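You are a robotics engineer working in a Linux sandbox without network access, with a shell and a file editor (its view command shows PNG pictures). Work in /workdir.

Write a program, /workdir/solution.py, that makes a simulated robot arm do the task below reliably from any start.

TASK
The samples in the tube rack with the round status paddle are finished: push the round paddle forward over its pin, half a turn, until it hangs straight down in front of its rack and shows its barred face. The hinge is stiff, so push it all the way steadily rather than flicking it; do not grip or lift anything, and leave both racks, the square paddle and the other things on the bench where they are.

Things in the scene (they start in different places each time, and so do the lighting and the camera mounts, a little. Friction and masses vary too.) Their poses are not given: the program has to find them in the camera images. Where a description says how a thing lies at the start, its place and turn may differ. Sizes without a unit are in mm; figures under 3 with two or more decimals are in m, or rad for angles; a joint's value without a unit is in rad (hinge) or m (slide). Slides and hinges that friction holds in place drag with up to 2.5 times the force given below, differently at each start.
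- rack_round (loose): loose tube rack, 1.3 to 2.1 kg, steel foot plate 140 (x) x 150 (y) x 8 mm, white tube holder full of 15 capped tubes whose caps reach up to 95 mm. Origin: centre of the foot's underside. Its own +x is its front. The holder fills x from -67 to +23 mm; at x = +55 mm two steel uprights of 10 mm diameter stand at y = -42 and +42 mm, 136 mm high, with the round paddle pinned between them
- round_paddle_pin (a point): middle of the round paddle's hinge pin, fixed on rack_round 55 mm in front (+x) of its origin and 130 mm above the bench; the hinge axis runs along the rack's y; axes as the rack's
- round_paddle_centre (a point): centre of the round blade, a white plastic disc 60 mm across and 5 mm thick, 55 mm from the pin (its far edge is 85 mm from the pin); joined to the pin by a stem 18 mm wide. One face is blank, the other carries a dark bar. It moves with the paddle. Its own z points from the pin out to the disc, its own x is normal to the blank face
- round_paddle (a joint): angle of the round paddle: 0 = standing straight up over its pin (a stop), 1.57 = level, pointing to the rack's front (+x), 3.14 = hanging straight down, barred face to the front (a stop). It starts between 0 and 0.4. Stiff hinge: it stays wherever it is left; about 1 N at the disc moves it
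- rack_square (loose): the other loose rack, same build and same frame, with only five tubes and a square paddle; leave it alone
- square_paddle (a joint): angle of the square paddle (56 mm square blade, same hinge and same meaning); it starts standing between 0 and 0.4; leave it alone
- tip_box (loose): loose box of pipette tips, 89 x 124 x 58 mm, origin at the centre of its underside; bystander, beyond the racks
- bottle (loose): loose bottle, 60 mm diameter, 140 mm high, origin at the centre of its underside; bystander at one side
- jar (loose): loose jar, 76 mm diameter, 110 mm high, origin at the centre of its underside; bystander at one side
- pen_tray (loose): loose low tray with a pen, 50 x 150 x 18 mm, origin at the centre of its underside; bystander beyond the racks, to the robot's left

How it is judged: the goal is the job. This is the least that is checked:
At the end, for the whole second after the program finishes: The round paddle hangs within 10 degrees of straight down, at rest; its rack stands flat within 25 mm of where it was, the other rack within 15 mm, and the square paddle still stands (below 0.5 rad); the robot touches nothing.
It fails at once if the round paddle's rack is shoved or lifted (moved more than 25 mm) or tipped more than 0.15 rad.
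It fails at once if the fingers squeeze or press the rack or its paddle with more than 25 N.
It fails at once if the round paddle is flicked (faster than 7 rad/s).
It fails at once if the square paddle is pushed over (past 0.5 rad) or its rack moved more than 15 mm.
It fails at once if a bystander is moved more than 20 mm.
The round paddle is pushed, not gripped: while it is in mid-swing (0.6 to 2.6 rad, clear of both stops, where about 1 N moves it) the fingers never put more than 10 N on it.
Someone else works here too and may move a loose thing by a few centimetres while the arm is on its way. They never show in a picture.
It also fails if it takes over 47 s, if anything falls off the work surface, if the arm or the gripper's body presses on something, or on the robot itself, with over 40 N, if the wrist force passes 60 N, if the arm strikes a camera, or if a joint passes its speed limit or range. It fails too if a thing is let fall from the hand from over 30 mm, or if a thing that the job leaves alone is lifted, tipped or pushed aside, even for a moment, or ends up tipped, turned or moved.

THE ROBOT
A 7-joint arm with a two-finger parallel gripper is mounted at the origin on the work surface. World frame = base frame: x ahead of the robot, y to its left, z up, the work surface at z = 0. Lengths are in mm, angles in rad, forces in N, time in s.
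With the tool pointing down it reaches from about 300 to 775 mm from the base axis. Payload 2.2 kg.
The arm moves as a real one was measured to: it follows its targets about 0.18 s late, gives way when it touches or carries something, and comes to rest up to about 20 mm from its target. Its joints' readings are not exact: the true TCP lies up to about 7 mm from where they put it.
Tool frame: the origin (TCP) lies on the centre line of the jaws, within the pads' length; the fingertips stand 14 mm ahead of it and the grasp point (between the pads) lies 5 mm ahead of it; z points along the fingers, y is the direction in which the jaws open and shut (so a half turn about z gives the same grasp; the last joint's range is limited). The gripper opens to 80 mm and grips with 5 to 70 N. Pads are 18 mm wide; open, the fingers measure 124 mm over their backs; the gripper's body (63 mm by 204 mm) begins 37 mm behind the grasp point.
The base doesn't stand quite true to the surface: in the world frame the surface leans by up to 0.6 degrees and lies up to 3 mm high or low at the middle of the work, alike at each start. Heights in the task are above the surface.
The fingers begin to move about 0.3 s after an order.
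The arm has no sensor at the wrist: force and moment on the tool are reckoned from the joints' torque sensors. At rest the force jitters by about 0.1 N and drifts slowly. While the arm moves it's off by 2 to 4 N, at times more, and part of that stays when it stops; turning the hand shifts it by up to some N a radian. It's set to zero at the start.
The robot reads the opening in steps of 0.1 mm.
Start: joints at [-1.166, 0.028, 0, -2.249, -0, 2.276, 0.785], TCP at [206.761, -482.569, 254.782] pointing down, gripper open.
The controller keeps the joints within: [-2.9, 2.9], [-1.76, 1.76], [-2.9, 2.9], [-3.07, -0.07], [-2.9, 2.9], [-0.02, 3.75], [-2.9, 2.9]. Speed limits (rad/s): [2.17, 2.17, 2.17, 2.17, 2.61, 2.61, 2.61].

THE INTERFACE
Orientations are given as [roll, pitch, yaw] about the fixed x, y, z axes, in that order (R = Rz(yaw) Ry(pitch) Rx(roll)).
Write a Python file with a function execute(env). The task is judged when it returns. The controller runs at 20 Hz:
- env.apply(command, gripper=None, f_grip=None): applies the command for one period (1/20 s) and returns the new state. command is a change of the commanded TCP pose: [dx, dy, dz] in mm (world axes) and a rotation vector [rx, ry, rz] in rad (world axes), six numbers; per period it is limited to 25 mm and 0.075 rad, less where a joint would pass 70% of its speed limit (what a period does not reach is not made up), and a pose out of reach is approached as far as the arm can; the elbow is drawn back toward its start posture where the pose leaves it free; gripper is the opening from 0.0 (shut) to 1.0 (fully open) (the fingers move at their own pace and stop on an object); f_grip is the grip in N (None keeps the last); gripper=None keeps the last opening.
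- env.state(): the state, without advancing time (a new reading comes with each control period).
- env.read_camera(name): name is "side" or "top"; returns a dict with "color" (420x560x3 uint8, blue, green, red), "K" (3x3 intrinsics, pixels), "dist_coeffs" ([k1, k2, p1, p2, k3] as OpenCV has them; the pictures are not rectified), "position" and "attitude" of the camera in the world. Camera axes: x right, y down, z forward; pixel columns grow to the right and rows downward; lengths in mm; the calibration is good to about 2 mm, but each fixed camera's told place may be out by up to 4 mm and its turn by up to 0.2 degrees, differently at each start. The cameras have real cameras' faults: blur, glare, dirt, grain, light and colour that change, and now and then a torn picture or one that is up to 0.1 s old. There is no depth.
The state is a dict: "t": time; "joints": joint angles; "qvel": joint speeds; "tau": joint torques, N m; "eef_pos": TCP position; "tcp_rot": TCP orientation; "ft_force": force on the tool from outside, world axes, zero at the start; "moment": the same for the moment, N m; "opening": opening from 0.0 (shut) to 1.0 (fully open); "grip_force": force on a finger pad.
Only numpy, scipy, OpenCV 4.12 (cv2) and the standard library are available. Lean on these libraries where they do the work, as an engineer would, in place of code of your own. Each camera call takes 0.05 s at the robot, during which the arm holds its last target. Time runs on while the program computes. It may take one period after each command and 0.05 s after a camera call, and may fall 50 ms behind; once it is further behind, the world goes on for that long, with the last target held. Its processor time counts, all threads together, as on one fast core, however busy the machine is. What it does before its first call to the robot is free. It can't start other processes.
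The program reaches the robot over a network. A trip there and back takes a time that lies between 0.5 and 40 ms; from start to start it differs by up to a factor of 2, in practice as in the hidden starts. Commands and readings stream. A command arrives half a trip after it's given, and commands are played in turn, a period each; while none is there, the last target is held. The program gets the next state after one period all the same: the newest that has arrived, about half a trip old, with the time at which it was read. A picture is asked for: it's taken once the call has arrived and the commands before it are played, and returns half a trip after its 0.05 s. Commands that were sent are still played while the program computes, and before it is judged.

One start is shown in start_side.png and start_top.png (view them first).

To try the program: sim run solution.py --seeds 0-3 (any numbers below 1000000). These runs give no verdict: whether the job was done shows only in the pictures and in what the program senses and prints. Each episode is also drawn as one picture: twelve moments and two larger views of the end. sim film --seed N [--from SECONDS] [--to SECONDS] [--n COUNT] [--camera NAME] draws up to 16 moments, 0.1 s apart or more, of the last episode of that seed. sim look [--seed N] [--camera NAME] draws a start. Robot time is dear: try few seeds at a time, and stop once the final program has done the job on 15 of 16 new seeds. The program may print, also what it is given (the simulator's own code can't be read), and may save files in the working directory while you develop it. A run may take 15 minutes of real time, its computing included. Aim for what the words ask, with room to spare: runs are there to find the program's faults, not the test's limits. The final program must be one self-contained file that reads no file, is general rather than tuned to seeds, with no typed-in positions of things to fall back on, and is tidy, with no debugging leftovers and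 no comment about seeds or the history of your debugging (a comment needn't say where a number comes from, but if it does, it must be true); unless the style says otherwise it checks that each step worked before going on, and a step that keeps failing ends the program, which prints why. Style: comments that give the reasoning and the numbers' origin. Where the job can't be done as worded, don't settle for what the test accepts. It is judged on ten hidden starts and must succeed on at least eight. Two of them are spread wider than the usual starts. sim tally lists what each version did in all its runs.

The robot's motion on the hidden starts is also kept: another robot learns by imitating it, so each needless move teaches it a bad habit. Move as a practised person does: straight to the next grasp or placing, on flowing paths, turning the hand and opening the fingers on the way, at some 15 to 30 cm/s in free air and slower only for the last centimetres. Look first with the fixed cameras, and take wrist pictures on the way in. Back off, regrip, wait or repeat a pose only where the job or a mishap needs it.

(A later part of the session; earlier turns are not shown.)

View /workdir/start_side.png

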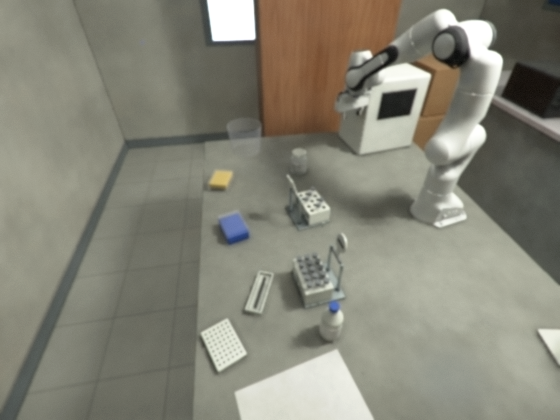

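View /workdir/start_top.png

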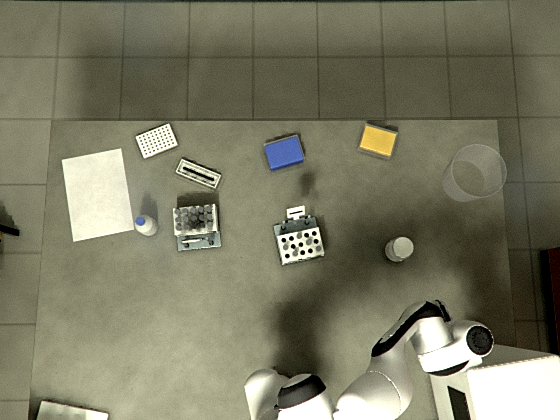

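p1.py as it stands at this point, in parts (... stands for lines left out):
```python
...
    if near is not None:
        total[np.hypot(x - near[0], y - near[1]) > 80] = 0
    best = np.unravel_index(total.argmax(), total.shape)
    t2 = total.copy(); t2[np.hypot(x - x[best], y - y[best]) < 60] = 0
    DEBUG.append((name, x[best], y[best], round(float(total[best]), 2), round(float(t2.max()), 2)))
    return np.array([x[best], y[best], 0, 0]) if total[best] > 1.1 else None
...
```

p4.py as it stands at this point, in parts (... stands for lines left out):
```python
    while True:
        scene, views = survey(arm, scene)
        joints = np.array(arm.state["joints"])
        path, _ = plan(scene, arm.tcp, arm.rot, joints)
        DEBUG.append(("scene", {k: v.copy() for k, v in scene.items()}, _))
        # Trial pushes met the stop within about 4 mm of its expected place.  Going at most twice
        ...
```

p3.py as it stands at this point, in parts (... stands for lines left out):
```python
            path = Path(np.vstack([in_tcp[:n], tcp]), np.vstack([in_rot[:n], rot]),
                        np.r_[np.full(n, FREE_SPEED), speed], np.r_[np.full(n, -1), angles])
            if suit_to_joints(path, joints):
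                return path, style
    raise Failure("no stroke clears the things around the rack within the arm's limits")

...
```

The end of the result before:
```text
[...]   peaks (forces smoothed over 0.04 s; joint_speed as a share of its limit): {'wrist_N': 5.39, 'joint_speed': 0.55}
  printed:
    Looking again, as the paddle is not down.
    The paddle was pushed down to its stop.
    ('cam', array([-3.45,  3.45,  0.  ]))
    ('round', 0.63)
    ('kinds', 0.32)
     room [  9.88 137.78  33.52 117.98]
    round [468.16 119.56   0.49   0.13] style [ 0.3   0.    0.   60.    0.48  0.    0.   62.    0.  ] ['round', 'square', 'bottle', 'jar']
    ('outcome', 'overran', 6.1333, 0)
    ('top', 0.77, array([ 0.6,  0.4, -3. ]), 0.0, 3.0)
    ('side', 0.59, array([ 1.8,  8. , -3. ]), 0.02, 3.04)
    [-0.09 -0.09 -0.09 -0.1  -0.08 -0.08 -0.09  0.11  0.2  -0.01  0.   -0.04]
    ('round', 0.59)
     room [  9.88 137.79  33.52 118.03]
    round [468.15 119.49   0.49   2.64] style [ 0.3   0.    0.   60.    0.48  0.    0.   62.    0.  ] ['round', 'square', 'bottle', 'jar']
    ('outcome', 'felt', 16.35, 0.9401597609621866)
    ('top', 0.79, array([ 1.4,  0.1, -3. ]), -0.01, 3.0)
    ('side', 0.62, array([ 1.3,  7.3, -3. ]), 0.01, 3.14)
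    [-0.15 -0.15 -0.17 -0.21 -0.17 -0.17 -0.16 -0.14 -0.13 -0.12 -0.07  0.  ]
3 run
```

```bash
cd /workdir; cat > build.py <<'E'
import re
s=''.join(open(f'p{i}.py').read() for i in (1,2,3,4))
s='\n'.join(l for l in s.split('\n') if 'DEBUG' not in l and 'LOG' not in l and 't2 = total' not in l)
s=s.replace("path, _ = plan(","path = plan(").replace("return path, style","return path")
s=re.sub(r'\n{4,}','\n\n\n',s)
open('solution.py','w').write(s)
E
python3 build.py; awk 'length>100{print FILENAME":"FNR": "length}' solution.py; cat solution.py | head -c 29000
```

```bash
cd /workdir; tail -c +29001 solution.py
```

```text
solution.py:341: 103
solution.py:490: 102
solution.py:515: 101
solution.py:746: 101
solution.py:848: 101
"""Push the round status paddle over its pin until it hangs straight down.

1. Find both racks, the jar and the bottle by matching drawn models to the pictures.
2. Plan one stroke of the shut fingertips round the pin.  The hand leans as it goes,
   so that its body misses the rack's uprights and whatever stands near by.
3. Fly in, checking on the way that nothing was moved, and push until the stop is felt.
4. Lift clear and check the paddle in the pictures.

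Lengths are in mm, angles in rad, forces in N.  A rack's pose is (x, y, yaw, paddle angle).
"""
from collections import deque
from functools import lru_cache

import cv2
import numpy as np
from scipy.interpolate import BSpline, PchipInterpolator
from scipy.ndimage import gaussian_filter1d, maximum_filter1d
from scipy.optimize import least_squares
from scipy.spatial.transform import Rotation, Slerp

cv2.setNumThreads(1)        # processor time counts over all threads, so more gain nothing

BENCH_Z = 3.0               # touching the bench with the fingertips gave 1 to 4 mm
PIN = np.array([55.0, 0.0, 130.0])      # in the rack's frame, from the task
UP = np.array([0.0, 0.0, 1.0])


class Failure(Exception):
    """A step failed in a way that trying again will not mend."""


# ---------------------------------------------------------------- geometry

def rot_x(a):
    c, s = np.cos(a), np.sin(a)
    return np.array([[1, 0, 0], [0, c, -s], [0, s, c]])


def rot_y(a):
    c, s = np.cos(a), np.sin(a)
    return np.array([[c, 0, s], [0, 1, 0], [-s, 0, c]])


def rot_z(a):
    c, s = np.cos(a), np.sin(a)
    return np.array([[c, -s, 0], [s, c, 0], [0, 0, 1]])


def box(x0, x1, y0, y1, z0, z1):
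    return np.array([(x, y, z) for x in (x0, x1) for y in (y0, y1) for z in (z0, z1)], float)


def ring(x, y, z, radius, n=12):
    a = np.linspace(0, 2 * np.pi, n, endpoint=False)
    return np.c_[x + radius * np.cos(a), y + radius * np.sin(a), np.full(n, z)]


def cylinder(x, y, radius, z0, z1):
    return np.vstack([ring(x, y, z0, radius), ring(x, y, z1, radius)])


def to_world(points, pose):
    return points @ rot_z(pose[2]).T + (pose[0], pose[1], BENCH_Z)


def to_rack(points, pose):
    return (points - np.array([pose[0], pose[1], BENCH_Z])) @ rot_z(pose[2])


def ease(u):
    """0 to 1 with no jump in slope at either end."""
    u = np.clip(u, 0, 1)
    return u * u * (3 - 2 * u)


# ---------------------------------------------------------------- the arm's shape

# Modified Denavit-Hartenberg rows (a, d, alpha) of a Franka Panda.  With the TCP 205.6 mm
# along the last axis they reproduce the pose that this robot reports.
DH = [(0, 333, 0), (0, 0, -np.pi / 2), (0, 316, np.pi / 2), (82.5, 0, np.pi / 2),
      (-82.5, 384, -np.pi / 2), (0, 0, np.pi / 2), (88, 0, np.pi / 2)]
WRIST_LENGTH, WRIST_OFFSET = 205.6, 88.0
SHOULDER = np.array([0.0, 0.0, 333.0])
JOINT_LOW = np.array([-2.9, -1.76, -2.9, -3.07, -2.9, -0.02, -2.9])
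JOINT_HIGH = np.array([2.9, 1.76, 2.9, -0.07, 2.9, 3.75, 2.9])
JOINT_SPEEDS = np.array([2.17, 2.17, 2.17, 2.17, 2.61, 2.61, 2.61])

# The hand's parts as tapered blocks in the tool frame: (half x, half y, z) at the front and at
# the back.  Sizes are the task's, except that a picture of the hand from its narrow side showed
# the body tapering to 38 mm at the fingers.  The wrist is a generous guess at the last links.
FINGERS = np.array([(9, 12, 14), (10.5, 22, -32)])
BODY = np.array([(19, 102, -32), (33, 102, -98)])
WRIST = np.array([(46, 60, -98), (46, 50, -290)])


def corners(part, margin=0):
    return np.vstack([box(-x - margin, x + margin, -y - margin, y + margin, z - margin, z + margin)
                      for x, y, z in part])


def kinematics(q):
    """Joint origins, joint axes, TCP position and TCP orientation."""
    p, r, origins, axes = np.zeros(3), np.eye(3), [], []
    for (a, d, alpha), angle in zip(DH, q):
        p = p + a * r[:, 0]
        r = r @ rot_x(alpha) @ rot_z(angle)
        p = p + d * r[:, 2]
        origins.append(p)
        axes.append(r[:, 2])
    return np.array(origins), np.array(axes), p + WRIST_LENGTH * r[:, 2], r @ rot_z(-np.pi / 4)


# ---------------------------------------------------------------- pictures

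def fine_detail(image):
    """Drop the slow changes of brightness, which come from the light and not from things."""
    return image - cv2.GaussianBlur(image, (0, 0), 4)


def even_contrast(detail, reach):
    """Give dim and bright places a like say; the 4 keeps grain from being blown up."""
    return detail / np.sqrt(cv2.GaussianBlur(detail ** 2, (0, 0), reach) + 4)


def crop(image, window):
    x, y, w, h = window
    return image[y:y + h, x:x + w]


class View:
    """One camera's rectified picture.  The median of several shots drops grain and tears."""

    def __init__(self, name, shots, joints, error=0.0):
        shot = shots[0]
        self.name, self.K, self.position = name, shot["K"], np.array(shot["position"]) - error
        self.R = Rotation.from_euler("xyz", shot["attitude"]).as_matrix()
        colour = shot["color"]
        if len(shots) == 3:
            a, b, c = (s["color"] for s in shots)
            colour = np.maximum(np.minimum(a, b), np.minimum(np.maximum(a, b), c))
        if np.any(shot["dist_coeffs"]):
            colour = cv2.undistort(colour, self.K, shot["dist_coeffs"])
        self.colour = colour.astype(np.float32)
        self.grey = cv2.transform(self.colour, np.full((1, 3), 1 / 3))
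        if name == "top":       # this camera's edges ring and its grain is coarse
            self.grey = cv2.GaussianBlur(self.grey, (0, 0), 0.6)
        self.clear = self.clear_of_arm(joints)
        self.detail = fine_detail(self.grey) * self.clear

    def project(self, points):
        c = (points - self.position) @ self.R
        return c[..., :2] / c[..., 2:] * self.K[0, 0] + self.K[:2, 2]

    def on_plane(self, pixel, height):
        ray = self.R @ np.linalg.solve(self.K, [pixel[0], pixel[1], 1])
        return (self.position + ray * (BENCH_Z + height - self.position[2]) / ray[2])[:2]

    def shifted(self, pose, pixels):
        """The pose at which a thing shows so many pixels further on; 60 mm is its mid-height."""
        middle = self.project(to_world(60 * UP, pose))
        return np.r_[self.on_plane(middle + pixels, 60), pose[2:]]

    def window(self, points, pad):
        uv = self.project(points)
        low = np.maximum(np.floor(uv.min(0)) - pad, 0)
        high = np.minimum(np.ceil(uv.max(0)) + pad, self.grey.shape[::-1])
        return np.r_[low, high - low].astype(int)

    def fill(self, image, points, value):
        cv2.fillConvexPoly(image, cv2.convexHull(np.int32(self.project(points).round())), value)

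    def clear_of_arm(self, joints):
        """1 where the arm is not in the picture, 0 where it may be."""
        origins, axes, tcp, r = kinematics(joints)
        mask = np.ones_like(self.grey)
        for part in (FINGERS, BODY, WRIST):
            self.fill(mask, corners(part, 10) @ r.T + tcp, 0)
        shoulder, elbow, wrist, hub = origins[[1, 3, 4, 6]]
        bulge = wrist - 75 * axes[5]        # the forearm meets the wrist from one side
        for a, b, radius in ((shoulder, elbow, 95), (elbow, wrist, 80), (elbow, bulge, 70),
                             (wrist, hub, 65)):
            depth = min((a - self.position) @ self.R[:, 2], (b - self.position) @ self.R[:, 2])
            a, b = self.project(np.array([a, b])).astype(int).tolist()
            cv2.line(mask, a, b, 0, int(2 * radius * self.K[0, 0] / depth))
        return mask


def top_camera_error(view, joints):
    """How far this camera misplaces things on the bench, told by the dark cap on the wrist.

    The joints say where the cap is.  Its radius (32 mm) was fitted to trial pictures, and its
    place was set so that trial pushes met the stop, on average, where it was expected.
    """
    origins, axes, _, r = kinematics(joints)
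    centre = origins[6] - 63 * axes[6] + (0, -3.3, 0)
    shifts = np.mgrid[-14:14.1:0.5, -14:14.1:0.5, 0:1].reshape(3, -1).T

    def shade(radius):
        points = centre + ring(0, 0, 0, radius, 40) @ r.T + shifts[:, None]
        return cv2.remap(view.grey, view.project(points).astype(np.float32), None, cv2.INTER_LINEAR)

    edge = shade(34.2) - shade(30.2)        # bright outside the rim, dark inside
    scores = np.tanh(2 * edge / (np.percentile(np.abs(edge), 90) + 1)).mean(1)
    if scores.max() < 0.65:                 # clear sightings scored 0.8 and more
        return np.zeros(3)
    # An error of turn is a third larger at the bench than at the cap; one of place is the same.
    return 1.15 * shifts[scores.argmax()]


def has_moved(before, now, hull):
    """Whether what showed inside the hull in one picture has shifted in a later one."""
    window, area = before.window(hull, 1), before.window(hull, 20)
    outline = np.zeros_like(before.grey)
    before.fill(outline, hull, 1)
    outline = crop(outline * before.clear, window)
    # The arm's shadow and its reflection in the steel change the contrast from place to place.
    template = even_contrast(crop(before.detail, window), 2) * outline
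    detail = even_contrast(crop(now.detail, area), 2)
    # Normalised correlation, over those pixels only that the arm hides in neither picture.
    product = cv2.matchTemplate(detail, template, cv2.TM_CCORR)
    old = cv2.matchTemplate(crop(now.clear, area), template ** 2, cv2.TM_CCORR)
    new = cv2.matchTemplate(detail ** 2, outline, cv2.TM_CCORR)
    in_sight = old > 0.4 * np.sum(template ** 2)
    scores = in_sight * product / np.sqrt(np.abs(old * new) + 1)
    x, y = window[:2] - area[:2]
    _, best, _, place = cv2.minMaxLoc(scores)
    shift = np.hypot(place[0] - x, place[1] - y)
    if not in_sight[y, x]:
        return False
    # Under the arm's shadow an unmoved rack scored as low as 0.26, but still best where it was.
    still = scores[y, x]
    return still < 0.12 or (shift > 1.5 and (still < 0.4 or best > still + 0.08))


# ---------------------------------------------------------------- drawing and fitting a rack

# Kinds of surface, each drawn in one shade.  WELL is the deck in the tubes' shadow.
(BENCH, FOOT, RIM, DECK, WELL, WALL, FACE, GAP, CAP, TUBE, HOLE, POST, BLADE, BAR) = range(14)
# Usual brightness above the bench's, in bench units: rounded medians of fits to trial pictures.
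SHADES = {"top": np.array([0, .3, -1., 1.1, .33, .55, .3, .05, .45, .4, -.4, -.07, .75, -.2]),
          "side": np.array([0, -.07, -.25, .55, .02, .16, .0, .03, -.06, .3, -.45, -.2, .25, -.2])}
BLUR = {"top": 0.6, "side": 1.2}        # pixels, fitted likewise
OVERSAMPLE = 4
RACK_HULL = np.vstack([box(-70, 70, -75, 75, 0, 95), box(55, 90, -47, 47, 130, 215)])
SWING_HULL = np.vstack([RACK_HULL, box(55, 140, -30, 30, 45, 215)])


@lru_cache(maxsize=None)
def holder_parts(kind, open_face):
    """Convex parts of the tube holder, hindmost first.

    The deck's height and width and the tubes' pitch and size, which the task does not give,
    were fitted to trial pictures.
    """
    parts = [(WALL, box(-67, 23, -70, 70, 8, 63))]
    if open_face is not None:
        parts += [(FACE, box(open_face, open_face, -70, 70, 8, 63)),
                  (GAP, box(open_face, open_face, -66, 66, 12, 49))]
    parts.append((DECK, box(-67, 23, -70, 70, 63, 63)))
    if kind == "round":
        parts.append((WELL, box(-53.5, 9.5, -55, 55, 63, 63)))
    # The square paddle's rack has a tube in every third place.
    places = [(-22 + 26.8 * i, 26 * j, kind == "round" or (i - j) % 3 == 1)
              for i in (-1, 0, 1) for j in range(-2, 3)]
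    parts += [(HOLE, ring(x, y, 63, 7.5)) for x, y, full in places if not full]
    parts += [(TUBE, cylinder(x, y, 9.5, 63, 78)) for x, y, full in places if full]
    parts += [(CAP, cylinder(x, y, 9, 78, 95)) for x, y, full in places if full]
    return parts


FOOT_PARTS = [(RIM, box(-70, 70, -75, 75, 0, 8)), (FOOT, box(-70, 70, -75, 75, 8, 8))]
UPRIGHTS = [[(POST, cylinder(55, y, 9, 8, 14)), (POST, cylinder(55, y, 5, 8, 136))]
            for y in (-42, 42)]
PIN_PART = (POST, box(51, 59, -42, 42, 126, 134))
STEM = box(-2.5, 2.5, -9, 9, 0, 30)
BLADES = {"round": cylinder(-55, 0, 30, -2.5, 2.5) @ rot_y(np.pi / 2).T,
          "square": box(-2.5, 2.5, -28, 28, 27, 83)}
BAR_MARK = box(-2.5, -2.5, -23, 23, 49, 61)


def draw_rack(view, kind, pose, window):
    """Oversampled picture of which surface shows where, painted from back to front."""
    eye = to_rack(view.position, pose)
    holder = holder_parts(kind, 23 if eye[0] > 23 else -67 if eye[0] < -67 else None)
    swing = rot_y(pose[3])
    paddle = [(BLADE, STEM), (BLADE, BLADES[kind])]
    if (eye - PIN) @ swing[:, 0] < 0:
        paddle.append((BAR, BAR_MARK))
    far, near = UPRIGHTS if eye[1] > 0 else UPRIGHTS[::-1]
    gantry = far + [PIN_PART] + [(s, p @ swing.T + PIN) for s, p in paddle] + near
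    parts = FOOT_PARTS + (holder + gantry if eye[0] > 35 else gantry + holder)
    uv = view.project(to_world(np.vstack([p for _, p in parts]), pose))
    uv = np.int32((((uv - window[:2] + 0.5) * OVERSAMPLE - 0.5) * 16).round())  # 4 fraction bits
    labels, first = np.zeros(window[:1:-1] * OVERSAMPLE, np.uint8), 0
    for surface, p in parts:
        cv2.fillConvexPoly(labels, cv2.convexHull(uv[first:first + len(p)]), surface, cv2.LINE_8, 4)
        first += len(p)
    return labels


def paint(view, labels, shades):
    """What the camera would see of the drawing with these shades."""
    table = np.zeros(256, np.float32)
    table[:len(shades)] = shades
    image = cv2.resize(cv2.LUT(labels, table), None, fx=1 / OVERSAMPLE, fy=1 / OVERSAMPLE,
                       interpolation=cv2.INTER_AREA)
    return cv2.GaussianBlur(image, (0, 0), BLUR[view.name])


def fit_shades(view, labels, window, region=None):
    """Fit every surface's shade, held loosely to the usual ones, as the light is unknown.

    Returns the shades, the share of the picture's detail they explain and the pixels used.
    """
    basis = np.stack([fine_detail(paint(view, labels, e)).ravel() for e in np.eye(BAR + 1)[1:]], 1)
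    if region is None:
        region = cv2.dilate(np.uint8(labels[::OVERSAMPLE, ::OVERSAMPLE] > 0), np.ones((5, 5)))
    used = (region * crop(view.clear, window)).ravel()
    basis, seen = basis * used[:, None], crop(view.detail, window).ravel() * used
    usual = SHADES[view.name][1:]
    expected = basis @ usual
    usual = usual * max(expected @ seen, 0) / (expected @ expected + 1e-6)
    shades = usual + np.linalg.solve(basis.T @ basis + 2 * np.eye(len(usual)),
                                     basis.T @ (seen - basis @ usual))
    rest = seen - basis @ shades
    return np.r_[0, shades], 1 - (rest @ rest + 1e-6) / (seen @ seen + 1e-6), used


def fit_rack(view, kind, pose, rounds):
    """Refine a pose by Gauss-Newton steps on the picture; returns it and its score.

    Differences are taken over about half a pixel, since the drawing is stepped below that.
    Large residuals (shadows, glare) are weighted down.
    """
    steps = np.diag([1.5, 1.5, 0.025, 0.06])
    window = view.window(to_world(RACK_HULL, pose), 4)
    seen = crop(view.detail, window).ravel()
    for _ in range(rounds):
        shades, _, used = fit_shades(view, draw_rack(view, kind, pose, window), window)
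        ahead, behind = np.array([[
            fine_detail(paint(view, draw_rack(view, kind, pose + sign * step, window), shades)).ravel()
            for step in steps] for sign in (1, -1)])
        slope, rest = (ahead - behind) / 2, (seen - (ahead + behind).mean(0) / 2) * used
        weighted = slope * used / (rest @ rest / (used.sum() + 1) + rest ** 2 / 2 + 1e-6)
        move = np.linalg.solve(weighted @ slope.T + np.eye(4), weighted @ rest)
        pose = pose + np.clip(move, -2.5, 2.5) @ steps
        pose[3] = np.clip(pose[3], 0, np.pi)
    return pose, fit_shades(view, draw_rack(view, kind, pose, window), window)[1]


def match_rack(view, detail, kind, pose, reach):
    """Slide the usual look of a rack over the picture; returns the best score and pose."""
    window = view.window(to_world(RACK_HULL, pose), 1)
    template = fine_detail(paint(view, draw_rack(view, kind, pose, window), SHADES[view.name]))
    area = view.window(to_world(RACK_HULL, pose), 1 + reach)
    scores = cv2.matchTemplate(crop(detail, area), template, cv2.TM_CCOEFF_NORMED)
    _, score, _, place = cv2.minMaxLoc(scores)
    return score, view.shifted(pose, area[:2] + place - window[:2])


def compare(view, kind, poses):
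    """Rate rival poses on the very same pixels, so that what one leaves unexplained counts."""
    window = view.window(np.vstack([to_world(SWING_HULL, p) for p in poses]), 4)
    drawings = [draw_rack(view, kind, p, window) for p in poses]
    covered = np.any([d[::OVERSAMPLE, ::OVERSAMPLE] for d in drawings], 0)
    region = cv2.dilate(np.uint8(covered), np.ones((5, 5)))
    return -np.log([1 - fit_shades(view, d, window, region)[1] for d in drawings])


# The zone searched for racks is the arm's reach over the bench, in two tiles as the
# perspective changes from left to right; 65 pixels are about 215 mm.
TILES, TILE_REACH = ((500, -200), (500, 200)), 65


def find_rack(views, kind, other=None, near=None):
    """Search the top picture for a rack, and let both pictures choose among the best matches."""
    top, side = views["top"], views["side"]
    detail = even_contrast(top.detail, 8)   # or bright clutter would outscore the dim full rack
    if other is not None:
        top.fill(detail, to_world(RACK_HULL[:8], other), 0)
    if near is None:
        trials = [(x, y, yaw, 0.2) for x, y in TILES for yaw in np.arange(40) * np.pi / 20]
        reach = TILE_REACH
    else:
        trials, reach = [near + (0, 0, turn, 0) for turn in np.arange(-5, 6) * 0.12], 28
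    matches = sorted((match_rack(top, detail, kind, np.array(s), reach) for s in trials),
                     key=lambda m: -m[0])
    guesses = []
    for score, pose in matches:
        if score > 0.7 * matches[0][0] and len(guesses) < 3 and all(
                np.hypot(*(pose - g)[:2]) > 30 or np.cos(pose[2] - g[2]) < 0.9 for g in guesses):
            guesses.append(pose)
    if near is None:
        # The holder looks alike turned half round its own middle, 22 mm behind the origin.
        best = guesses[0]
        turned = np.r_[to_world(np.array([-44, 0, 0]), best)[:2], best[2] + np.pi, best[3]]
        if all(np.hypot(*(turned - g)[:2]) > 15 or np.cos(turned[2] - g[2]) < 0.9 for g in guesses):
            guesses.append(turned)
    fits = {"top": [fit_rack(top, kind, match_rack(top, detail, kind, g, 3)[1], 2)[0]
                    for g in guesses]}
    fits["side"] = [fit_rack(side, kind, match_rack(side, side.detail, kind, p, 4)[1], 1)[0]
                    for p in fits["top"]]
    merits = sum(compare(views[name], kind, fits[name]) for name in fits)
    # The top camera alone gives the final pose: the side one tells distance poorly.
    pose, score = fit_rack(top, kind, fits["top"][merits.argmax()], 3)
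    return pose if score > 0.33 else None   # in trials true fits scored about 0.5 or more


def racks_mixed_up(view, full, sparse):
    """Whether the two racks look more like each other's model than like their own."""
    def score(kind, pose):
        return fit_rack(view, kind, pose, 0)[1]

    return (score("square", full) + score("round", sparse)
            > score("round", full) + score("square", sparse))


def paddle_evidence(views, rack):
    """How much better a hanging paddle fits the pictures than one short of that, and the best
    such short angle.  The evidence is near zero if the paddle is hidden or seen edge-on."""
    short, down = [0.1, 0.4, 0.8, 1.2, 1.6, 2.0, 2.3, 2.55, 2.7, 2.85], [3.05, np.pi]
    merits = np.zeros(len(short + down))
    for view in views.values():
        pose = np.r_[rack[:3], 3.0]
        if view.name == "side":     # it has its own calibration error
            pose = match_rack(view, view.detail, "round", pose, 4)[1]
        pose, score = fit_rack(view, "round", pose, 3)
        if score > 0.2:
            merits += compare(view, "round", [np.r_[pose[:3], a] for a in short + down])
    best = merits[:len(short)].argmax()
    return merits[len(short):].max() - merits[best], short[best]


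# ---------------------------------------------------------------- jar and bottle

# Radius and height from the task; radius of the lid or cap as the pictures show it.
VESSELS = {"jar": (38, 110, 34), "bottle": (30, 140, 14)}
HULLS = {"square": RACK_HULL,
         **{name: cylinder(0, 0, v[0] + 6, 0, v[1]) for name, v in VESSELS.items()}}


def find_vessel(views, name, taken, near=None):
    """Find the jar by its white lid or the bottle by its blue cap, seen in both cameras."""
    _, height, radius = VESSELS[name]
    x, y = np.mgrid[220:780:3, -660:660:3].astype(float)
    tops = np.stack([x, y, np.full_like(x, BENCH_Z + height - 3)], -1)
    total = np.zeros(x.shape, np.float32)
    for view in views.values():
        blue, green, red = cv2.split(view.colour)
        cue = view.grey if name == "jar" else (blue - (green + red) / 2) / (view.grey + 20)
        # A trace of fixed noise keeps blank, overexposed areas from matching anything.
        grain = np.random.default_rng(0).standard_normal(cue.shape, np.float32)
        cue = cue + grain * (3 if name == "jar" else 0.05)
        uv = view.project(tops).astype(np.float32)
        for band in np.array_split(np.arange(x.shape[1]), 4):   # the lid's look varies with y
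            middle = tops[len(x) // 2, band[len(band) // 2]]
            rim = view.project(ring(*middle, radius, 24)) - view.project(middle)
            half = int(np.abs(rim).max()) + 5
            template = np.zeros((2 * half + 1, 2 * half + 1), np.float32)
            cv2.fillConvexPoly(template, np.int32((rim + half) * 16), 1, cv2.LINE_8, 4)
            area = view.window(tops[:, band].reshape(-1, 3)[::7], half + 3)
            scores = cv2.matchTemplate(crop(cue, area), cv2.GaussianBlur(template, (0, 0), 1),
                                       cv2.TM_CCOEFF_NORMED)
            if view.name == "side":     # allow for the two cameras' disagreement
                scores = cv2.dilate(scores, np.ones((5, 5)))
            total[:, band] += cv2.remap(scores, uv[:, band] - np.float32(area[:2] + half), None,
                                        cv2.INTER_LINEAR)
    for other in taken:
        total[np.hypot(x - other[0], y - other[1]) < 65] = 0
    if near is not None:
        total[np.hypot(x - near[0], y - near[1]) > 80] = 0
    best = np.unravel_index(total.argmax(), total.shape)
    return np.array([x[best], y[best], 0, 0]) if total[best] > 1.1 else None


# ---------------------------------------------------------------- clearances

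def along(corners, spacing=12):
    """Points along a chain of straight edges."""
    corners = np.asarray(corners, float)
    return np.vstack([np.linspace(a, b, int(np.linalg.norm(b - a) / spacing) + 2)
                      for a, b in zip(corners[:-1], corners[1:])])


# The hand comes from above, so the things' upper edges are what it can meet.
RACK_EDGES = np.vstack(
    [along([(-60, -62, 95), (15, -62, 95), (15, 62, 95), (-60, 62, 95), (-60, -62, 95)], 20),
     along([(-67, -70, 63), (23, -70, 63), (23, 70, 63), (-67, 70, 63), (-67, -70, 63)], 35),
     along([(58, -42, 133), (58, 42, 133)], 20)]
    + [np.vstack([ring(55, y, 136, 5, 6), along([(60, y, 64), (60, y, 127)], 9)]) for y in (-42, 42)])
# A standing paddle of either shape, at both ends of its starting range of 0 to 0.4 rad.
STANDING_EDGES = np.vstack([along([(0, -28, 27), (0, -28, 85), (0, 28, 85), (0, 28, 27)], 20)
                            @ rot_y(a).T + PIN for a in (0, 0.4)])
VESSEL_EDGES = {"jar": np.vstack([ring(0, 0, z, 38, 16) for z in (80, 110)]),
                "bottle": np.vstack([ring(0, 0, 80, 30), ring(0, 0, 115, 30), ring(0, 0, 140, 17)])}


def neighbours(scene):
    """Edge points of all the tall things that must be left alone, in the world."""
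    edges = dict(VESSEL_EDGES, square=np.vstack([RACK_EDGES, STANDING_EDGES]))
    return np.vstack([to_world(edges[name], pose) for name, pose in scene.items()
                      if name in edges and pose is not None])


def clearance(tcp, rot, points, parts):
    """For each pose of the hand, the least distance from its parts to the points (< 0 inside)."""
    local = (points - tcp[:, None]) @ rot
    least = np.inf
    x, y, z = np.abs(local[..., 0]), np.abs(local[..., 1]), local[..., 2]
    for front, back in parts:
        depth = np.clip((front[2] - z) / (front[2] - back[2]), 0, 1)
        d = np.array([x - front[0] - depth * (back[0] - front[0]),
                      y - front[1] - depth * (back[1] - front[1]),
                      np.maximum(z - front[2], back[2] - z)])
        least = np.minimum(least, np.linalg.norm(np.maximum(d, 0), axis=0) + np.minimum(d.max(0), 0))
    return least.min(1)


# ---------------------------------------------------------------- the stroke

RUN_UP = 22.0           # the stroke starts this far behind an upright paddle
START_RADIUS = 60.0     # far enough out that the body, 46 mm behind the tips, clears the disc
KNOTS = (0.0, 1.7, 2.7, 3.4, 4.2)       # paddle angles at which the stroke's shape is set
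# The tips slide outward at the end, so that their friction presses the rack down, not up.
OUTWARD_SLIDE = 6.0

# A stroke's style: (lean, roll, turn, radius) in mid-swing and at the end, and a side shift.
# The hanging disc lies below the uprights' tops, and the body, 46 mm behind the tips, overhangs
# the fingers by 10 mm.  With 2.5 mm more for the uprights, the hand must lean out by 0.27 rad.
# The radius is kept large: a rack can slide at 4 N, and the stiffest hinge needs 2.5 N at 55 mm.
USUAL_STYLE = np.array([0.30, 0, 0, 60, 0.48, 0, 0, 62, 0])
STEEP_STYLE = np.array([0.05, 0, 0, 42, 0.26, 0, 0, 42, 0])         # for tight places
SKEW = np.array([0, 0.15, 0.2, 0, 0, 0.2, 0.3, 0, 0])
STYLE_SCALE = np.array([0.3, 0.15, 0.2, 10, 0.3, 0.15, 0.2, 7, 5])  # changes of equal cost
STYLE_LOW = np.array([-0.3, -0.3, -0.4, 30, 0.2, -0.3, -0.4, 28, -8])
STYLE_HIGH = np.array([0.6, 0.3, 0.4, 66, 0.9, 0.3, 0.4, 64, 8])


def stroke_poses(rack, style, angles):
    """TCP positions and orientations that hold the fingertips to the paddle at these angles."""
    middle, end, side = style[:4], style[4:8], style[8]
    last = end + (0, 0, 0, OUTWARD_SLIDE)
    shape = PchipInterpolator(KNOTS, [(0, 0, middle[2], START_RADIUS), middle, end, last, last])
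    lean, roll, turn, radius = shape(np.clip(angles, 0, KNOTS[-1])).T
    rot = Rotation.from_euler("yxz", np.c_[lean, roll, turn]).as_matrix() @ np.diag([1., -1, -1])
    zero = np.zeros_like(angles)
    swing = np.clip(angles, 0, np.pi)       # past either stop the stroke runs straight on
    outward = np.c_[np.sin(swing), zero, np.cos(swing)]
    push = np.c_[np.cos(swing), zero, -np.sin(swing)]
    # The shut tips are about an 18 mm cube round the grasp point.  Its foremost corner touches
    # the blade, 2.5 mm off the blade's middle; tanh smooths the change from corner to corner.
    side_on = np.einsum("ij,ijk->ik", push, rot)
    corner = 9 * np.c_[np.tanh(side_on[:, :2] / 0.15), np.ones_like(angles)]
    contact = (PIN + (0, side, 0) + radius[:, None] * outward
               + (radius * (angles - swing) - 2.5)[:, None] * push)
    grasp_point = contact - np.einsum("ijk,ik->ij", rot, corner)
    return to_world(grasp_point - 5 * rot[:, :, 2], rack), rot_z(rack[2]) @ rot


def stroke_room(rack, style, others):
    """Room to the own rack, to the neighbours, to the bench and to the limits of reach."""
    angles = np.array([0.3, 1.0, 1.5, 1.9, 2.2, 2.5, 2.8, np.pi])
    tcp, rot = stroke_poses(rack, style, angles)
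    # Forward errors cancel once the fingers touch the paddle, but errors of height do not.
    own = clearance(tcp, rot, to_world(RACK_EDGES + 6 * UP, rack), (FINGERS, BODY))
    # The wrist's centre lies 88 mm off the tool's axis, on the shoulder's side.
    axis = rot[:, :, 2]
    hub = tcp - WRIST_LENGTH * axis
    inward = SHOULDER + 100 * UP - hub
    inward -= axis * np.sum(inward * axis, 1, keepdims=True)
    centre = hub + WRIST_OFFSET * inward / np.linalg.norm(inward, axis=1, keepdims=True)
    near = np.minimum(clearance(tcp, rot, others, (FINGERS, BODY, WRIST)),
                      np.linalg.norm(others - centre[:, None], axis=2).min(1) - 65)
    # Staying over the tip box's 58 mm spares finding it and the lower things.
    low = (corners(BODY) @ rot[:, 2].T).min(0) + tcp[:, 2] - BENCH_Z - 58
    # Stretched out the wrist is 719 mm from the shoulder; within 200 mm it nears the base.
    reach = np.minimum(719 - np.linalg.norm(centre - SHOULDER, axis=1),
                       np.hypot(centre[:, 0], centre[:, 1]) - 200)
    return np.array([own, near, low, reach])


def choose_style(scene, most_lean):
    """The style nearest the usual one that leaves room for errors
```

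```text
of sight and motion."""
    rack, others = scene["round"], neighbours(scene)
    distance = np.hypot(*(others - to_world(np.array([130, 0, 0]), rack))[:, :2].T)
    others = others[distance <= max(260, distance.min())]
    wanted = np.array([[7], [26], [20], [45]])
    weight = np.array([[2], [4], [4], [4]])

    def cost(style):
        lack = np.maximum(1 - stroke_room(rack, style, others) / wanted, 0)
        wriggle = (style[5:7] - style[1:3]) / 0.2
        late_slide_in = max(style[3] - style[7], 0) / 4     # its friction would drag the rack
        return np.r_[(style - USUAL_STYLE) / STYLE_SCALE, wriggle, late_slide_in,
                     (weight * (lack + 3 * lack ** 2)).ravel()]

    def slope(style):
        """Wide central differences, because the nearest corner changes abruptly."""
        return np.array([(cost(style + d) - cost(style - d)) / (2 * d.sum())
                         for d in np.diag(0.1 * STYLE_SCALE)]).T

    best, high = None, STYLE_HIGH.copy()
    high[[0, 4]] = 0.6 * most_lean, most_lean
    for guess, good_enough in ((USUAL_STYLE, 3), (STEEP_STYLE, 20),
                               (STEEP_STYLE + SKEW, 20), (STEEP_STYLE - SKEW, 20)):
        result = least_squares(cost, np.minimum(guess, high - 0.01), slope, (STYLE_LOW, high),
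                               x_scale=STYLE_SCALE, ftol=0.01, max_nfev=12)
        if best is None or result.cost < best.cost:
            best = result
        if best.cost < good_enough:
            break
    return best.x


def styles(scene):
    """Styles that have room, the best first.

    The later ones are for a rack that faces the robot.  Leaning out then lines the hand up with
    the forearm, where the wrist would spin; a little roll, or less lean, steers round that.
    """
    others = neighbours(scene)
    for most_lean in (0.9, 0.36, 0.26):
        best = choose_style(scene, most_lean)
        for roll in (0, 0.1, -0.1, 0.2, -0.2, 0.3, -0.3):
            style = best + roll * np.array([0, 0.6, 0, 0, 0, 1, 0, 0, 0])
            own, near, low, reach = stroke_room(scene["round"], style, others).min(1)
            if min(own, low, reach) > 0 and near > (18 if roll else 5):
                yield style


# ---------------------------------------------------------------- paths

PERIOD = 0.05
FREE_SPEED, PUSH_SPEED, CREEP_SPEED = 290.0, 85.0, 18.0     # mm/s
ACCELERATION, TURN_RATE = 500.0, 1.0                        # mm/s^2, rad/s
CRUISE_Z = 275.0        # the fingertips then pass 40 mm over a standing paddle
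# The stroke creeps from a little before the expected stop.  Its targets go well beyond, since
# the arm gives way (0.6 N/mm when touching the bench); the push itself ends much sooner.
CREEP_BEFORE, CREEP_BEYOND = 7.0, 30.0


class Path:
    """Poses one period apart, with the paddle angle each aims at (-1 on the way in)."""

    def __init__(self, tcp, rot, speed, angle):
        step = np.linalg.norm(np.diff(tcp, axis=0), axis=1) + 1e-6
        rotations = Rotation.from_matrix(rot)
        turn = (rotations[1:] * rotations[:-1].inv()).magnitude()
        heading = np.diff(tcp, axis=0) / step[:, None]
        bend = np.linalg.norm(np.diff(heading, axis=0), axis=1) / step[1:]
        speed = np.minimum(speed, np.r_[TURN_RATE * step / (turn + 1e-9), 0])
        speed[1:-1] = np.minimum(speed[1:-1], np.sqrt(ACCELERATION / (bend + 1e-9)))
        speed[0] = 0
        for i in range(len(step)):
            speed[i + 1] = min(speed[i + 1], np.sqrt(speed[i] ** 2 + 2 * ACCELERATION * step[i]))
        for i in reversed(range(len(step))):
            speed[i] = min(speed[i], np.sqrt(speed[i + 1] ** 2 + 2 * ACCELERATION * step[i]))
        self.tcp, self.rot, self.angle = tcp, rot, angle
        self.retime(2 * step / (speed[1:] + speed[:-1]))

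    def retime(self, durations):
        """Give each step its duration and sample the path anew."""
        old = np.r_[0, np.cumsum(durations)]
        new = np.linspace(0, old[-1], int(np.ceil(old[-1] / PERIOD)) + 1)
        self.tcp = PchipInterpolator(old, self.tcp)(new)
        self.rot = Slerp(old, Rotation.from_matrix(self.rot))(new).as_matrix()
        self.angle = np.interp(new, old, self.angle)


def curve(corners, n=100):
    """A smooth curve from the first to the last corner that cuts the others."""
    knots = np.r_[0, 0, 0, np.linspace(0, 1, len(corners) - 2), 1, 1, 1]
    return BSpline(knots, np.array(corners), 3)(np.linspace(0, 1, n))


def bearing(point):
    return np.arctan2(point[1], point[0])


def turning(tcp, start, end):
    """Orientations that turn the hand along a curve, finishing a little before its end.

    The turn is reckoned on top of the base's own swing, so the last joint takes the short way.
    """
    run = np.r_[0, np.cumsum(np.linalg.norm(np.diff(tcp, axis=0), axis=1))]
    u = np.clip(run / (0.92 * run[-1]), 0, 1)
    u = (u + ease(u)) / 2
    swing = bearing(tcp[-1]) - bearing(tcp[0])
    own_turn = Slerp([0, 1], Rotation.from_matrix([start, rot_z(-swing) @ end]))(u)
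    return (Rotation.from_rotvec(np.outer(swing * u, UP)) * own_turn).as_matrix()


def way_in(scene, start, start_rot, goal, goal_rot, push):
    """The flattest glide to the start of the stroke that passes 25 mm clear of everything."""
    rack = scene["round"]
    paddle = to_world(np.vstack([RACK_EDGES, STANDING_EDGES]), rack)
    others = neighbours(scene)
    behind = goal - 35 * push
    flat = np.r_[(behind - start)[:2], 0]
    ways = []
    for steep in (0.0, 0.35, 0.7, 1.0):
        height = max(CRUISE_Z + 25 * steep, start[2])
        climb = np.r_[(start + 0.2 * flat * (start[2] > 240))[:2], height]
        glide = np.r_[(behind - 0.4 * (1 - steep) * flat)[:2], height]
        # The elbow folds up if the hand cuts close by the base, so the way bows outward there.
        middle = (climb + glide) / 2
        middle[:2] *= max(1, 420 / np.hypot(*middle[:2])) if np.linalg.norm(flat) > 300 else 1
        tcp = curve([start, climb, middle, glide, behind + (20 + 70 * steep) * UP,
                     behind + 4 * UP, goal])
        rot = turning(tcp, start_rot, goal_rot)
        room = min(clearance(tcp[::2], rot[::2], others, (FINGERS, BODY)).min(),
                   clearance(tcp[:-20:2], rot[:-20:2], paddle, (FINGERS, BODY)).min())
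        ways.append((room, tcp, rot))
        if room >= 25:
            break
    return max(ways, key=lambda way: way[0])[1:]


def twist_between(tcp, rot, new_tcp, new_rot):
    """The move from one pose to another, in metres and radians."""
    return np.r_[(new_tcp - tcp) / 1000, cv2.Rodrigues(new_rot @ rot.T)[0].ravel()]


def jacobian_at(origins, axes, tcp):
    return np.vstack([np.cross(axes, tcp - origins).T / 1000, axes.T])


def joint_step(q, jacobian, twist):
    """How the controller shares one period's move among the joints.

    Logged motions matched a least-squares inverse that draws joint 3 back to zero by 4.5 %
    a period.
    """
    inverse = np.linalg.solve(jacobian @ jacobian.T + 1e-5 * np.eye(6), jacobian).T
    pull = -0.045 * q[2] * np.eye(7)[2]
    return pull + inverse @ (twist - jacobian @ pull)


def predict_joints(q, path):
    """The joints along a path; None if it goes out of reach."""
    track = [q]
    for tcp, rot in zip(path.tcp[1:], path.rot[1:]):
        origins, axes, now, now_rot = kinematics(q)
        if np.linalg.norm(tcp - now) > 45:
            return None
        q = q + joint_step(q, jacobian_at(origins, axes, now), twist_between(now, now_rot, tcp, rot))
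        track.append(q)
    return np.array(track)


def suit_to_joints(path, joints):
    """Slow the path where a joint would hurry; False if the joints cannot follow it."""
    for allowed in (1.1, 0.68):     # the controller clips at 70 % of a joint's speed limit
        track = predict_joints(joints, path)
        if track is None or min((track - JOINT_LOW).min(), (JOINT_HIGH - track).min()) < 0.12:
            return False
        rate = (np.abs(np.diff(track, axis=0)) / PERIOD / JOINT_SPEEDS).max(1)
        if rate.max() > allowed:
            return False
        if rate.max() < 0.6 or allowed < 1:
            return True
        stretch = gaussian_filter1d(maximum_filter1d(np.maximum(rate / 0.5, 1), 7), 2)
        path.retime(PERIOD * stretch)


def plan(scene, start, start_rot, joints):
    """One path from where the hand is to just beyond the paddle's lower stop.

    The hand may be either way round; the way that turns it less is tried first.
    """
    rack = scene["round"]
    for style in styles(scene):
        end_radius = style[7] + OUTWARD_SLIDE
        angles = np.linspace(-RUN_UP / START_RADIUS, np.pi + CREEP_BEYOND / end_radius, 130)
        tcp, rot = stroke_poses(rack, style, angles)
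        # Slow down gently (100 mm/s^2), so that the arm has settled into the creep by the stop.
        to_go = np.maximum((np.pi - angles) * end_radius - CREEP_BEFORE, 0)
        speed = np.minimum(PUSH_SPEED, np.sqrt(CREEP_SPEED ** 2 + 2 * 100 * to_go))
        carried = rot_z(bearing(tcp[0]) - bearing(start)) @ start_rot
        hands = sorted((rot, rot @ rot_z(np.pi)), key=lambda r: -np.trace(r[0].T @ carried))
        for rot in hands:
            in_tcp, in_rot = way_in(scene, start, start_rot, tcp[0], rot[0], rot_z(rack[2])[:, 0])
            n = len(in_tcp) - 1
            path = Path(np.vstack([in_tcp[:n], tcp]), np.vstack([in_rot[:n], rot]),
                        np.r_[np.full(n, FREE_SPEED), speed], np.r_[np.full(n, -1), angles])
            if suit_to_joints(path, joints):
                return path
    raise Failure("no stroke clears the things around the rack within the arm's limits")


def way_out(rack, tcp, rot):
    """Off the paddle's face and straight up, which leads away from all neighbours."""
    out = rot_z(rack[2])[:, 0]
    way = curve([tcp, tcp + 14 * out + 3 * UP, tcp + 18 * out + 35 * UP, tcp + 20 * out + 130 * UP])
    return Path(way, np.array([rot] * len(way)), FREE_SPEED, np.zeros(len(way)))


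def way_back(tcp, rot, goal, goal_rot):
    """Up to cruising height and across to a pose from which the bench can be seen."""
    above = np.r_[tcp[:2], max(tcp[2], CRUISE_Z + 15) + 1]
    way = curve([tcp, above, above + 0.25 * np.r_[(goal - tcp)[:2], 0], goal])
    return Path(way, turning(way, rot, goal_rot), FREE_SPEED, np.zeros(len(way)))


# ---------------------------------------------------------------- driving the arm

class Arm:
    """Streams poses to the controller, making up for the joints' friction and sag."""

    # Logged moves fitted, to about 2 mm, an arm that gets its targets 0.1 s late and is drawn to
    # them by springs and dampers in the joints and at the tool, against friction (SI units).
    JOINT_SPRING = np.diag([40, 30, 50, 25, 35, 25, 10])
    TOOL_SPRING = np.diag([400, 400, 400, 15, 15, 15])
    JOINT_DAMPING = np.array([0.8, 4.7, 2.1, 4.8, 1.7, 1.8, 0.9])
    TOOL_DAMPING = np.array([41, 41, 41, 2.2, 2.2, 2.2])
    FRICTION = np.array([0.5, 0.95, 0.9, 1.3, 1.0, 0.7, 0.45])
    SAG = np.array([0, -0.85, 0, 0.3, 0, 0, 0])
    DELAY = 0.1
    LAG = 0.21      # the arm's usual lag is left to it; only what bends the path is made up

    def __init__(self, env):
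        self.env, self.state = env, env.state()
        self.tcp = np.array(self.state["eef_pos"])
        self.rot = Rotation.from_euler("xyz", self.state["tcp_rot"]).as_matrix()
        self.sent = self.tcp, self.rot
        self.trim, self.lead, self.direction = np.zeros(3), np.zeros(6), np.zeros(7)
        self.targets = deque([np.r_[self.state["t"], self.tcp]], maxlen=12)
        self.forces = deque([self.state["ft_force"]], maxlen=20)
        self.top_error = 0.0

    def behind(self):
        """How far the hand is from where the targets should have brought it by now."""
        times, *axes = np.transpose(self.targets)
        due = [np.interp(self.state["t"] - self.LAG, times, axis) for axis in axes]
        return np.array(due) - self.state["eef_pos"]

    def step(self, tcp, rot, yielding=np.zeros(3)):
        """Aim at a pose for one period.  No error is trimmed along the yielding direction."""
        q = np.array(self.state["joints"])
        jacobian = jacobian_at(*kinematics(q)[:3])
        twist = twist_between(self.tcp, self.rot, tcp, rot)
        dq = joint_step(q, jacobian, twist)
        # Friction changes sides within a few mrad of a joint's turning back.
        self.direction += (np.sign(dq) - self.direction) * (1 - np.exp(-np.abs(dq) / 0.0015))
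        drag = (self.FRICTION * self.direction + self.SAG
                + (self.JOINT_DAMPING * dq + jacobian.T @ (self.TOOL_DAMPING * twist)) / PERIOD)
        stiffness = self.JOINT_SPRING + jacobian.T @ self.TOOL_SPRING @ jacobian
        lead = jacobian @ np.linalg.solve(stiffness, drag) - (self.LAG - self.DELAY) * twist / PERIOD
        self.lead += 0.4 * (lead - self.lead)
        # Trim slowly because of the lag, and less at speed, where the error is mostly inertia.
        error, speed = self.behind(), np.linalg.norm(tcp - self.tcp) / PERIOD
        error -= yielding * (error @ yielding)
        self.trim = np.clip(self.trim + 1.8 * PERIOD * error / (1 + (speed / 110) ** 2), -25, 25)
        aim = tcp + self.trim + 1000 * self.lead[:3], cv2.Rodrigues(self.lead[3:])[0] @ rot
        move = twist_between(*self.sent, *aim) * (1000, 1000, 1000, 1, 1, 1)
        # The controller drops what exceeds its limits, so the excess is kept for the next period.
        move /= max(1, np.linalg.norm(move[:3]) / 24, np.linalg.norm(move[3:]) / 0.072)
        # The fingers shut on the way, to make one stiff pusher; they grip nothing.
        self.state = self.env.apply(move, gripper=0.0, f_grip=10)
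        self.sent = self.sent[0] + move[:3], cv2.Rodrigues(move[3:])[0] @ self.sent[1]
        self.tcp, self.rot = tcp, rot
        self.targets.append(np.r_[self.state["t"], tcp])
        self.forces.append(self.state["ft_force"])

    def bumped(self):
        """The force's zero wanders by several N, so it is judged against the last second."""
        forces = np.array(self.forces)
        return np.linalg.norm(forces[-2:].mean(0) - np.median(forces, 0)) > 10

    def follow(self, path):
        """Go along a path through free air and let the arm arrive."""
        suit_to_joints(path, np.array(self.state["joints"]))
        for tcp, rot in zip(path.tcp[1:], path.rot[1:]):
            self.step(tcp, rot)
        for _ in range(3):
            self.step(self.tcp, self.rot)

    def look_with_both(self):
        return {name: self.look(name, 3) for name in ("top", "side")}

    def look(self, name, count=1):
        shots = [self.env.read_camera(name) for _ in range(count)]
        self.state = self.env.state()
        self.targets.append(np.r_[self.state["t"], self.tcp])
        return View(name, shots, self.state["joints"], self.top_error if name == "top" else 0.0)


# ---------------------------------------------------------------- the job

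def survey(arm, earlier):
    """Find everything tall on the bench; after the first time, near where it was."""
    for _ in range(3):
        views = arm.look_with_both()
        if not earlier:
            error = top_camera_error(views["top"], arm.state["joints"])
            views["top"].position -= error
            arm.top_error = arm.top_error + error
        # The half-empty rack is the more striking, so it is found first and then blanked out.
        square = find_rack(views, "square", near=earlier.get("square"))
        if square is None:
            square = earlier.get("square")      # the arm may be hiding it
        rack = find_rack(views, "round", other=square, near=earlier.get("round"))
        if rack is not None and square is not None:
            if not earlier and racks_mixed_up(views["top"], rack, square):
                rack, square = fit_rack(views["top"], "round", square, 4)[0], rack
            scene = {"round": rack, "square": square}
            for name in ("bottle", "jar"):
                found = find_vessel(views, name, scene.values(), near=earlier.get(name))
                if found is not None or name in earlier:
                    scene[name] = earlier[name] if found is None else found
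                else:
                    print(f"No {name} seen on the bench.")
            return scene, views
    raise Failure("the two racks could not be made out in the pictures")


def close_by(scene, path):
    """Hulls of the things that a shift of a few centimetres could bring into the stroke."""
    stroke = np.flatnonzero(path.angle > 0)[::6]
    return [to_world(HULLS[name], pose) for name, pose in scene.items() if name != "round"
            and clearance(path.tcp[stroke], path.rot[stroke], neighbours({name: pose}),
                          (BODY, WRIST)).min() < 70]


def something_moved(arm, before, hulls):
    """Glance with one camera.  An alarm needs two pictures, as one may be torn."""
    def alarm():
        now = arm.look(before.name)
        return any(has_moved(before, now, hull) for hull in hulls)

    return bool(hulls) and alarm() and alarm()


def push(arm, scene, views, path, overrun):
    """Fly in and push.  Returns "moved", "bumped", "felt" (the stop) or "overran" (it)."""
    inward = -rot_z(scene["round"][2])[:, 0]
    stop = np.array([np.interp(np.pi, path.angle, axis) for axis in path.tcp.T])
    # Glance while the fingertips are still above any paddle, and again just before they touch.
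    # By then the hand hides the rack from above, but maybe not its neighbours.
    rack, near = [to_world(RACK_HULL, scene["round"])], close_by(scene, path)
    high, low = np.flatnonzero(path.tcp[:, 2] > 250)[-1], np.flatnonzero(path.angle > -0.4)[0]
    glances = {high - 3: ("top", near), high: ("side", rack + near), low: ("side", rack)}
    gaps, forces = [], []
    for i in range(1, len(path.tcp)):
        closing = path.angle[i] > 2 and (stop - path.tcp[i]) @ inward < CREEP_BEFORE
        arm.step(path.tcp[i], path.rot[i], inward * closing)
        if i in glances and something_moved(arm, views[glances[i][0]], glances[i][1]):
            return "moved"
        if arm.bumped():
            for j in range(i, max(i - 6, 0), -1):
                arm.step(path.tcp[j], path.rot[j])
            return "bumped"
        gaps.append((stop - arm.state["eef_pos"]) @ inward)
        forces.append(-np.array(arm.state["ft_force"]) @ inward)
        if closing and gaps[-1] < 7:
            # A light rack slides at a few N more than the hinge needs, and the force reading
            # is noisy by 1 N.  So a small rise counts if the hand has stalled too.  A stall
            # alone does not: the joints also stick for a moment when they turn back.
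            rise = np.mean(forces[-3:]) - np.median(forces[-15:-5])
            stalled = (gaps[-4] - gaps[-1]) / (3 * PERIOD) < 0.35 * CREEP_SPEED
            if rise > (1.5 if stalled else 3.5):
                return "felt"
            if gaps[-1] < -overrun:
                break
    return "overran"


def lookout(path, joints, view, rack):
    """The last pose on the way in at which the arm still left the rack's surroundings in view."""
    window = view.window(to_world(RACK_HULL, rack), 10)
    track = predict_joints(joints, path)
    for i in np.flatnonzero(path.angle <= -1)[::-2]:
        if crop(view.clear_of_arm(track[i]), window).mean() > 0.93:
            return path.tcp[i], path.rot[i]
    return None


def do_job(arm):
    scene, failed = {}, 0
    home = arm.tcp, arm.rot

    def step_aside():
        pose = lookout(path, joints, views["top"], scene["round"]) or home
        if np.linalg.norm(pose[0] - arm.tcp) > 5:
            arm.follow(way_back(arm.tcp, arm.rot, *pose))

    while True:
        scene, views = survey(arm, scene)
        joints = np.array(arm.state["joints"])
        path = plan(scene, arm.tcp, arm.rot, joints)
        # Trial pushes met the stop within about 4 mm of its expected place.  Going at most twice
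        # that far bounds how much a rack can be slid unnoticed.
        outcome = push(arm, scene, views, path, overrun=8 + 3 * failed)
        if outcome in ("felt", "overran"):
            # Starting from where the hand really is takes the load off the paddle at once.
            arm.follow(way_out(scene["round"], np.array(arm.state["eef_pos"]), arm.rot))
            evidence, angle = paddle_evidence(arm.look_with_both(), scene["round"])
            if outcome == "felt" and evidence > -0.12:
                print("The paddle was pushed down to its stop.")
                return
            if outcome == "overran" and abs(evidence) < 0.05:
                step_aside()
                evidence, angle = paddle_evidence(arm.look_with_both(), scene["round"])
            if outcome == "overran" and evidence > -0.05:
                print("No stop was felt, but the pictures do not show the paddle short of it.")
                return
            scene["round"][3] = angle
        trouble = {"moved": "something was moved",
                   "bumped": "the hand met something"}.get(outcome, "the paddle is not down")
        failed += outcome != "moved"
        if failed == 3 or arm.state["t"] > 31:      # another try takes up to about 15 of the 47 s
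            raise Failure(f"{trouble}, and no tries or no time are left")
        print(f"Looking again, as {trouble}.")
        step_aside()


def execute(env):
    try:
        do_job(Arm(env))
    except Failure as failure:
        print(f"Giving up: {failure}.")
```

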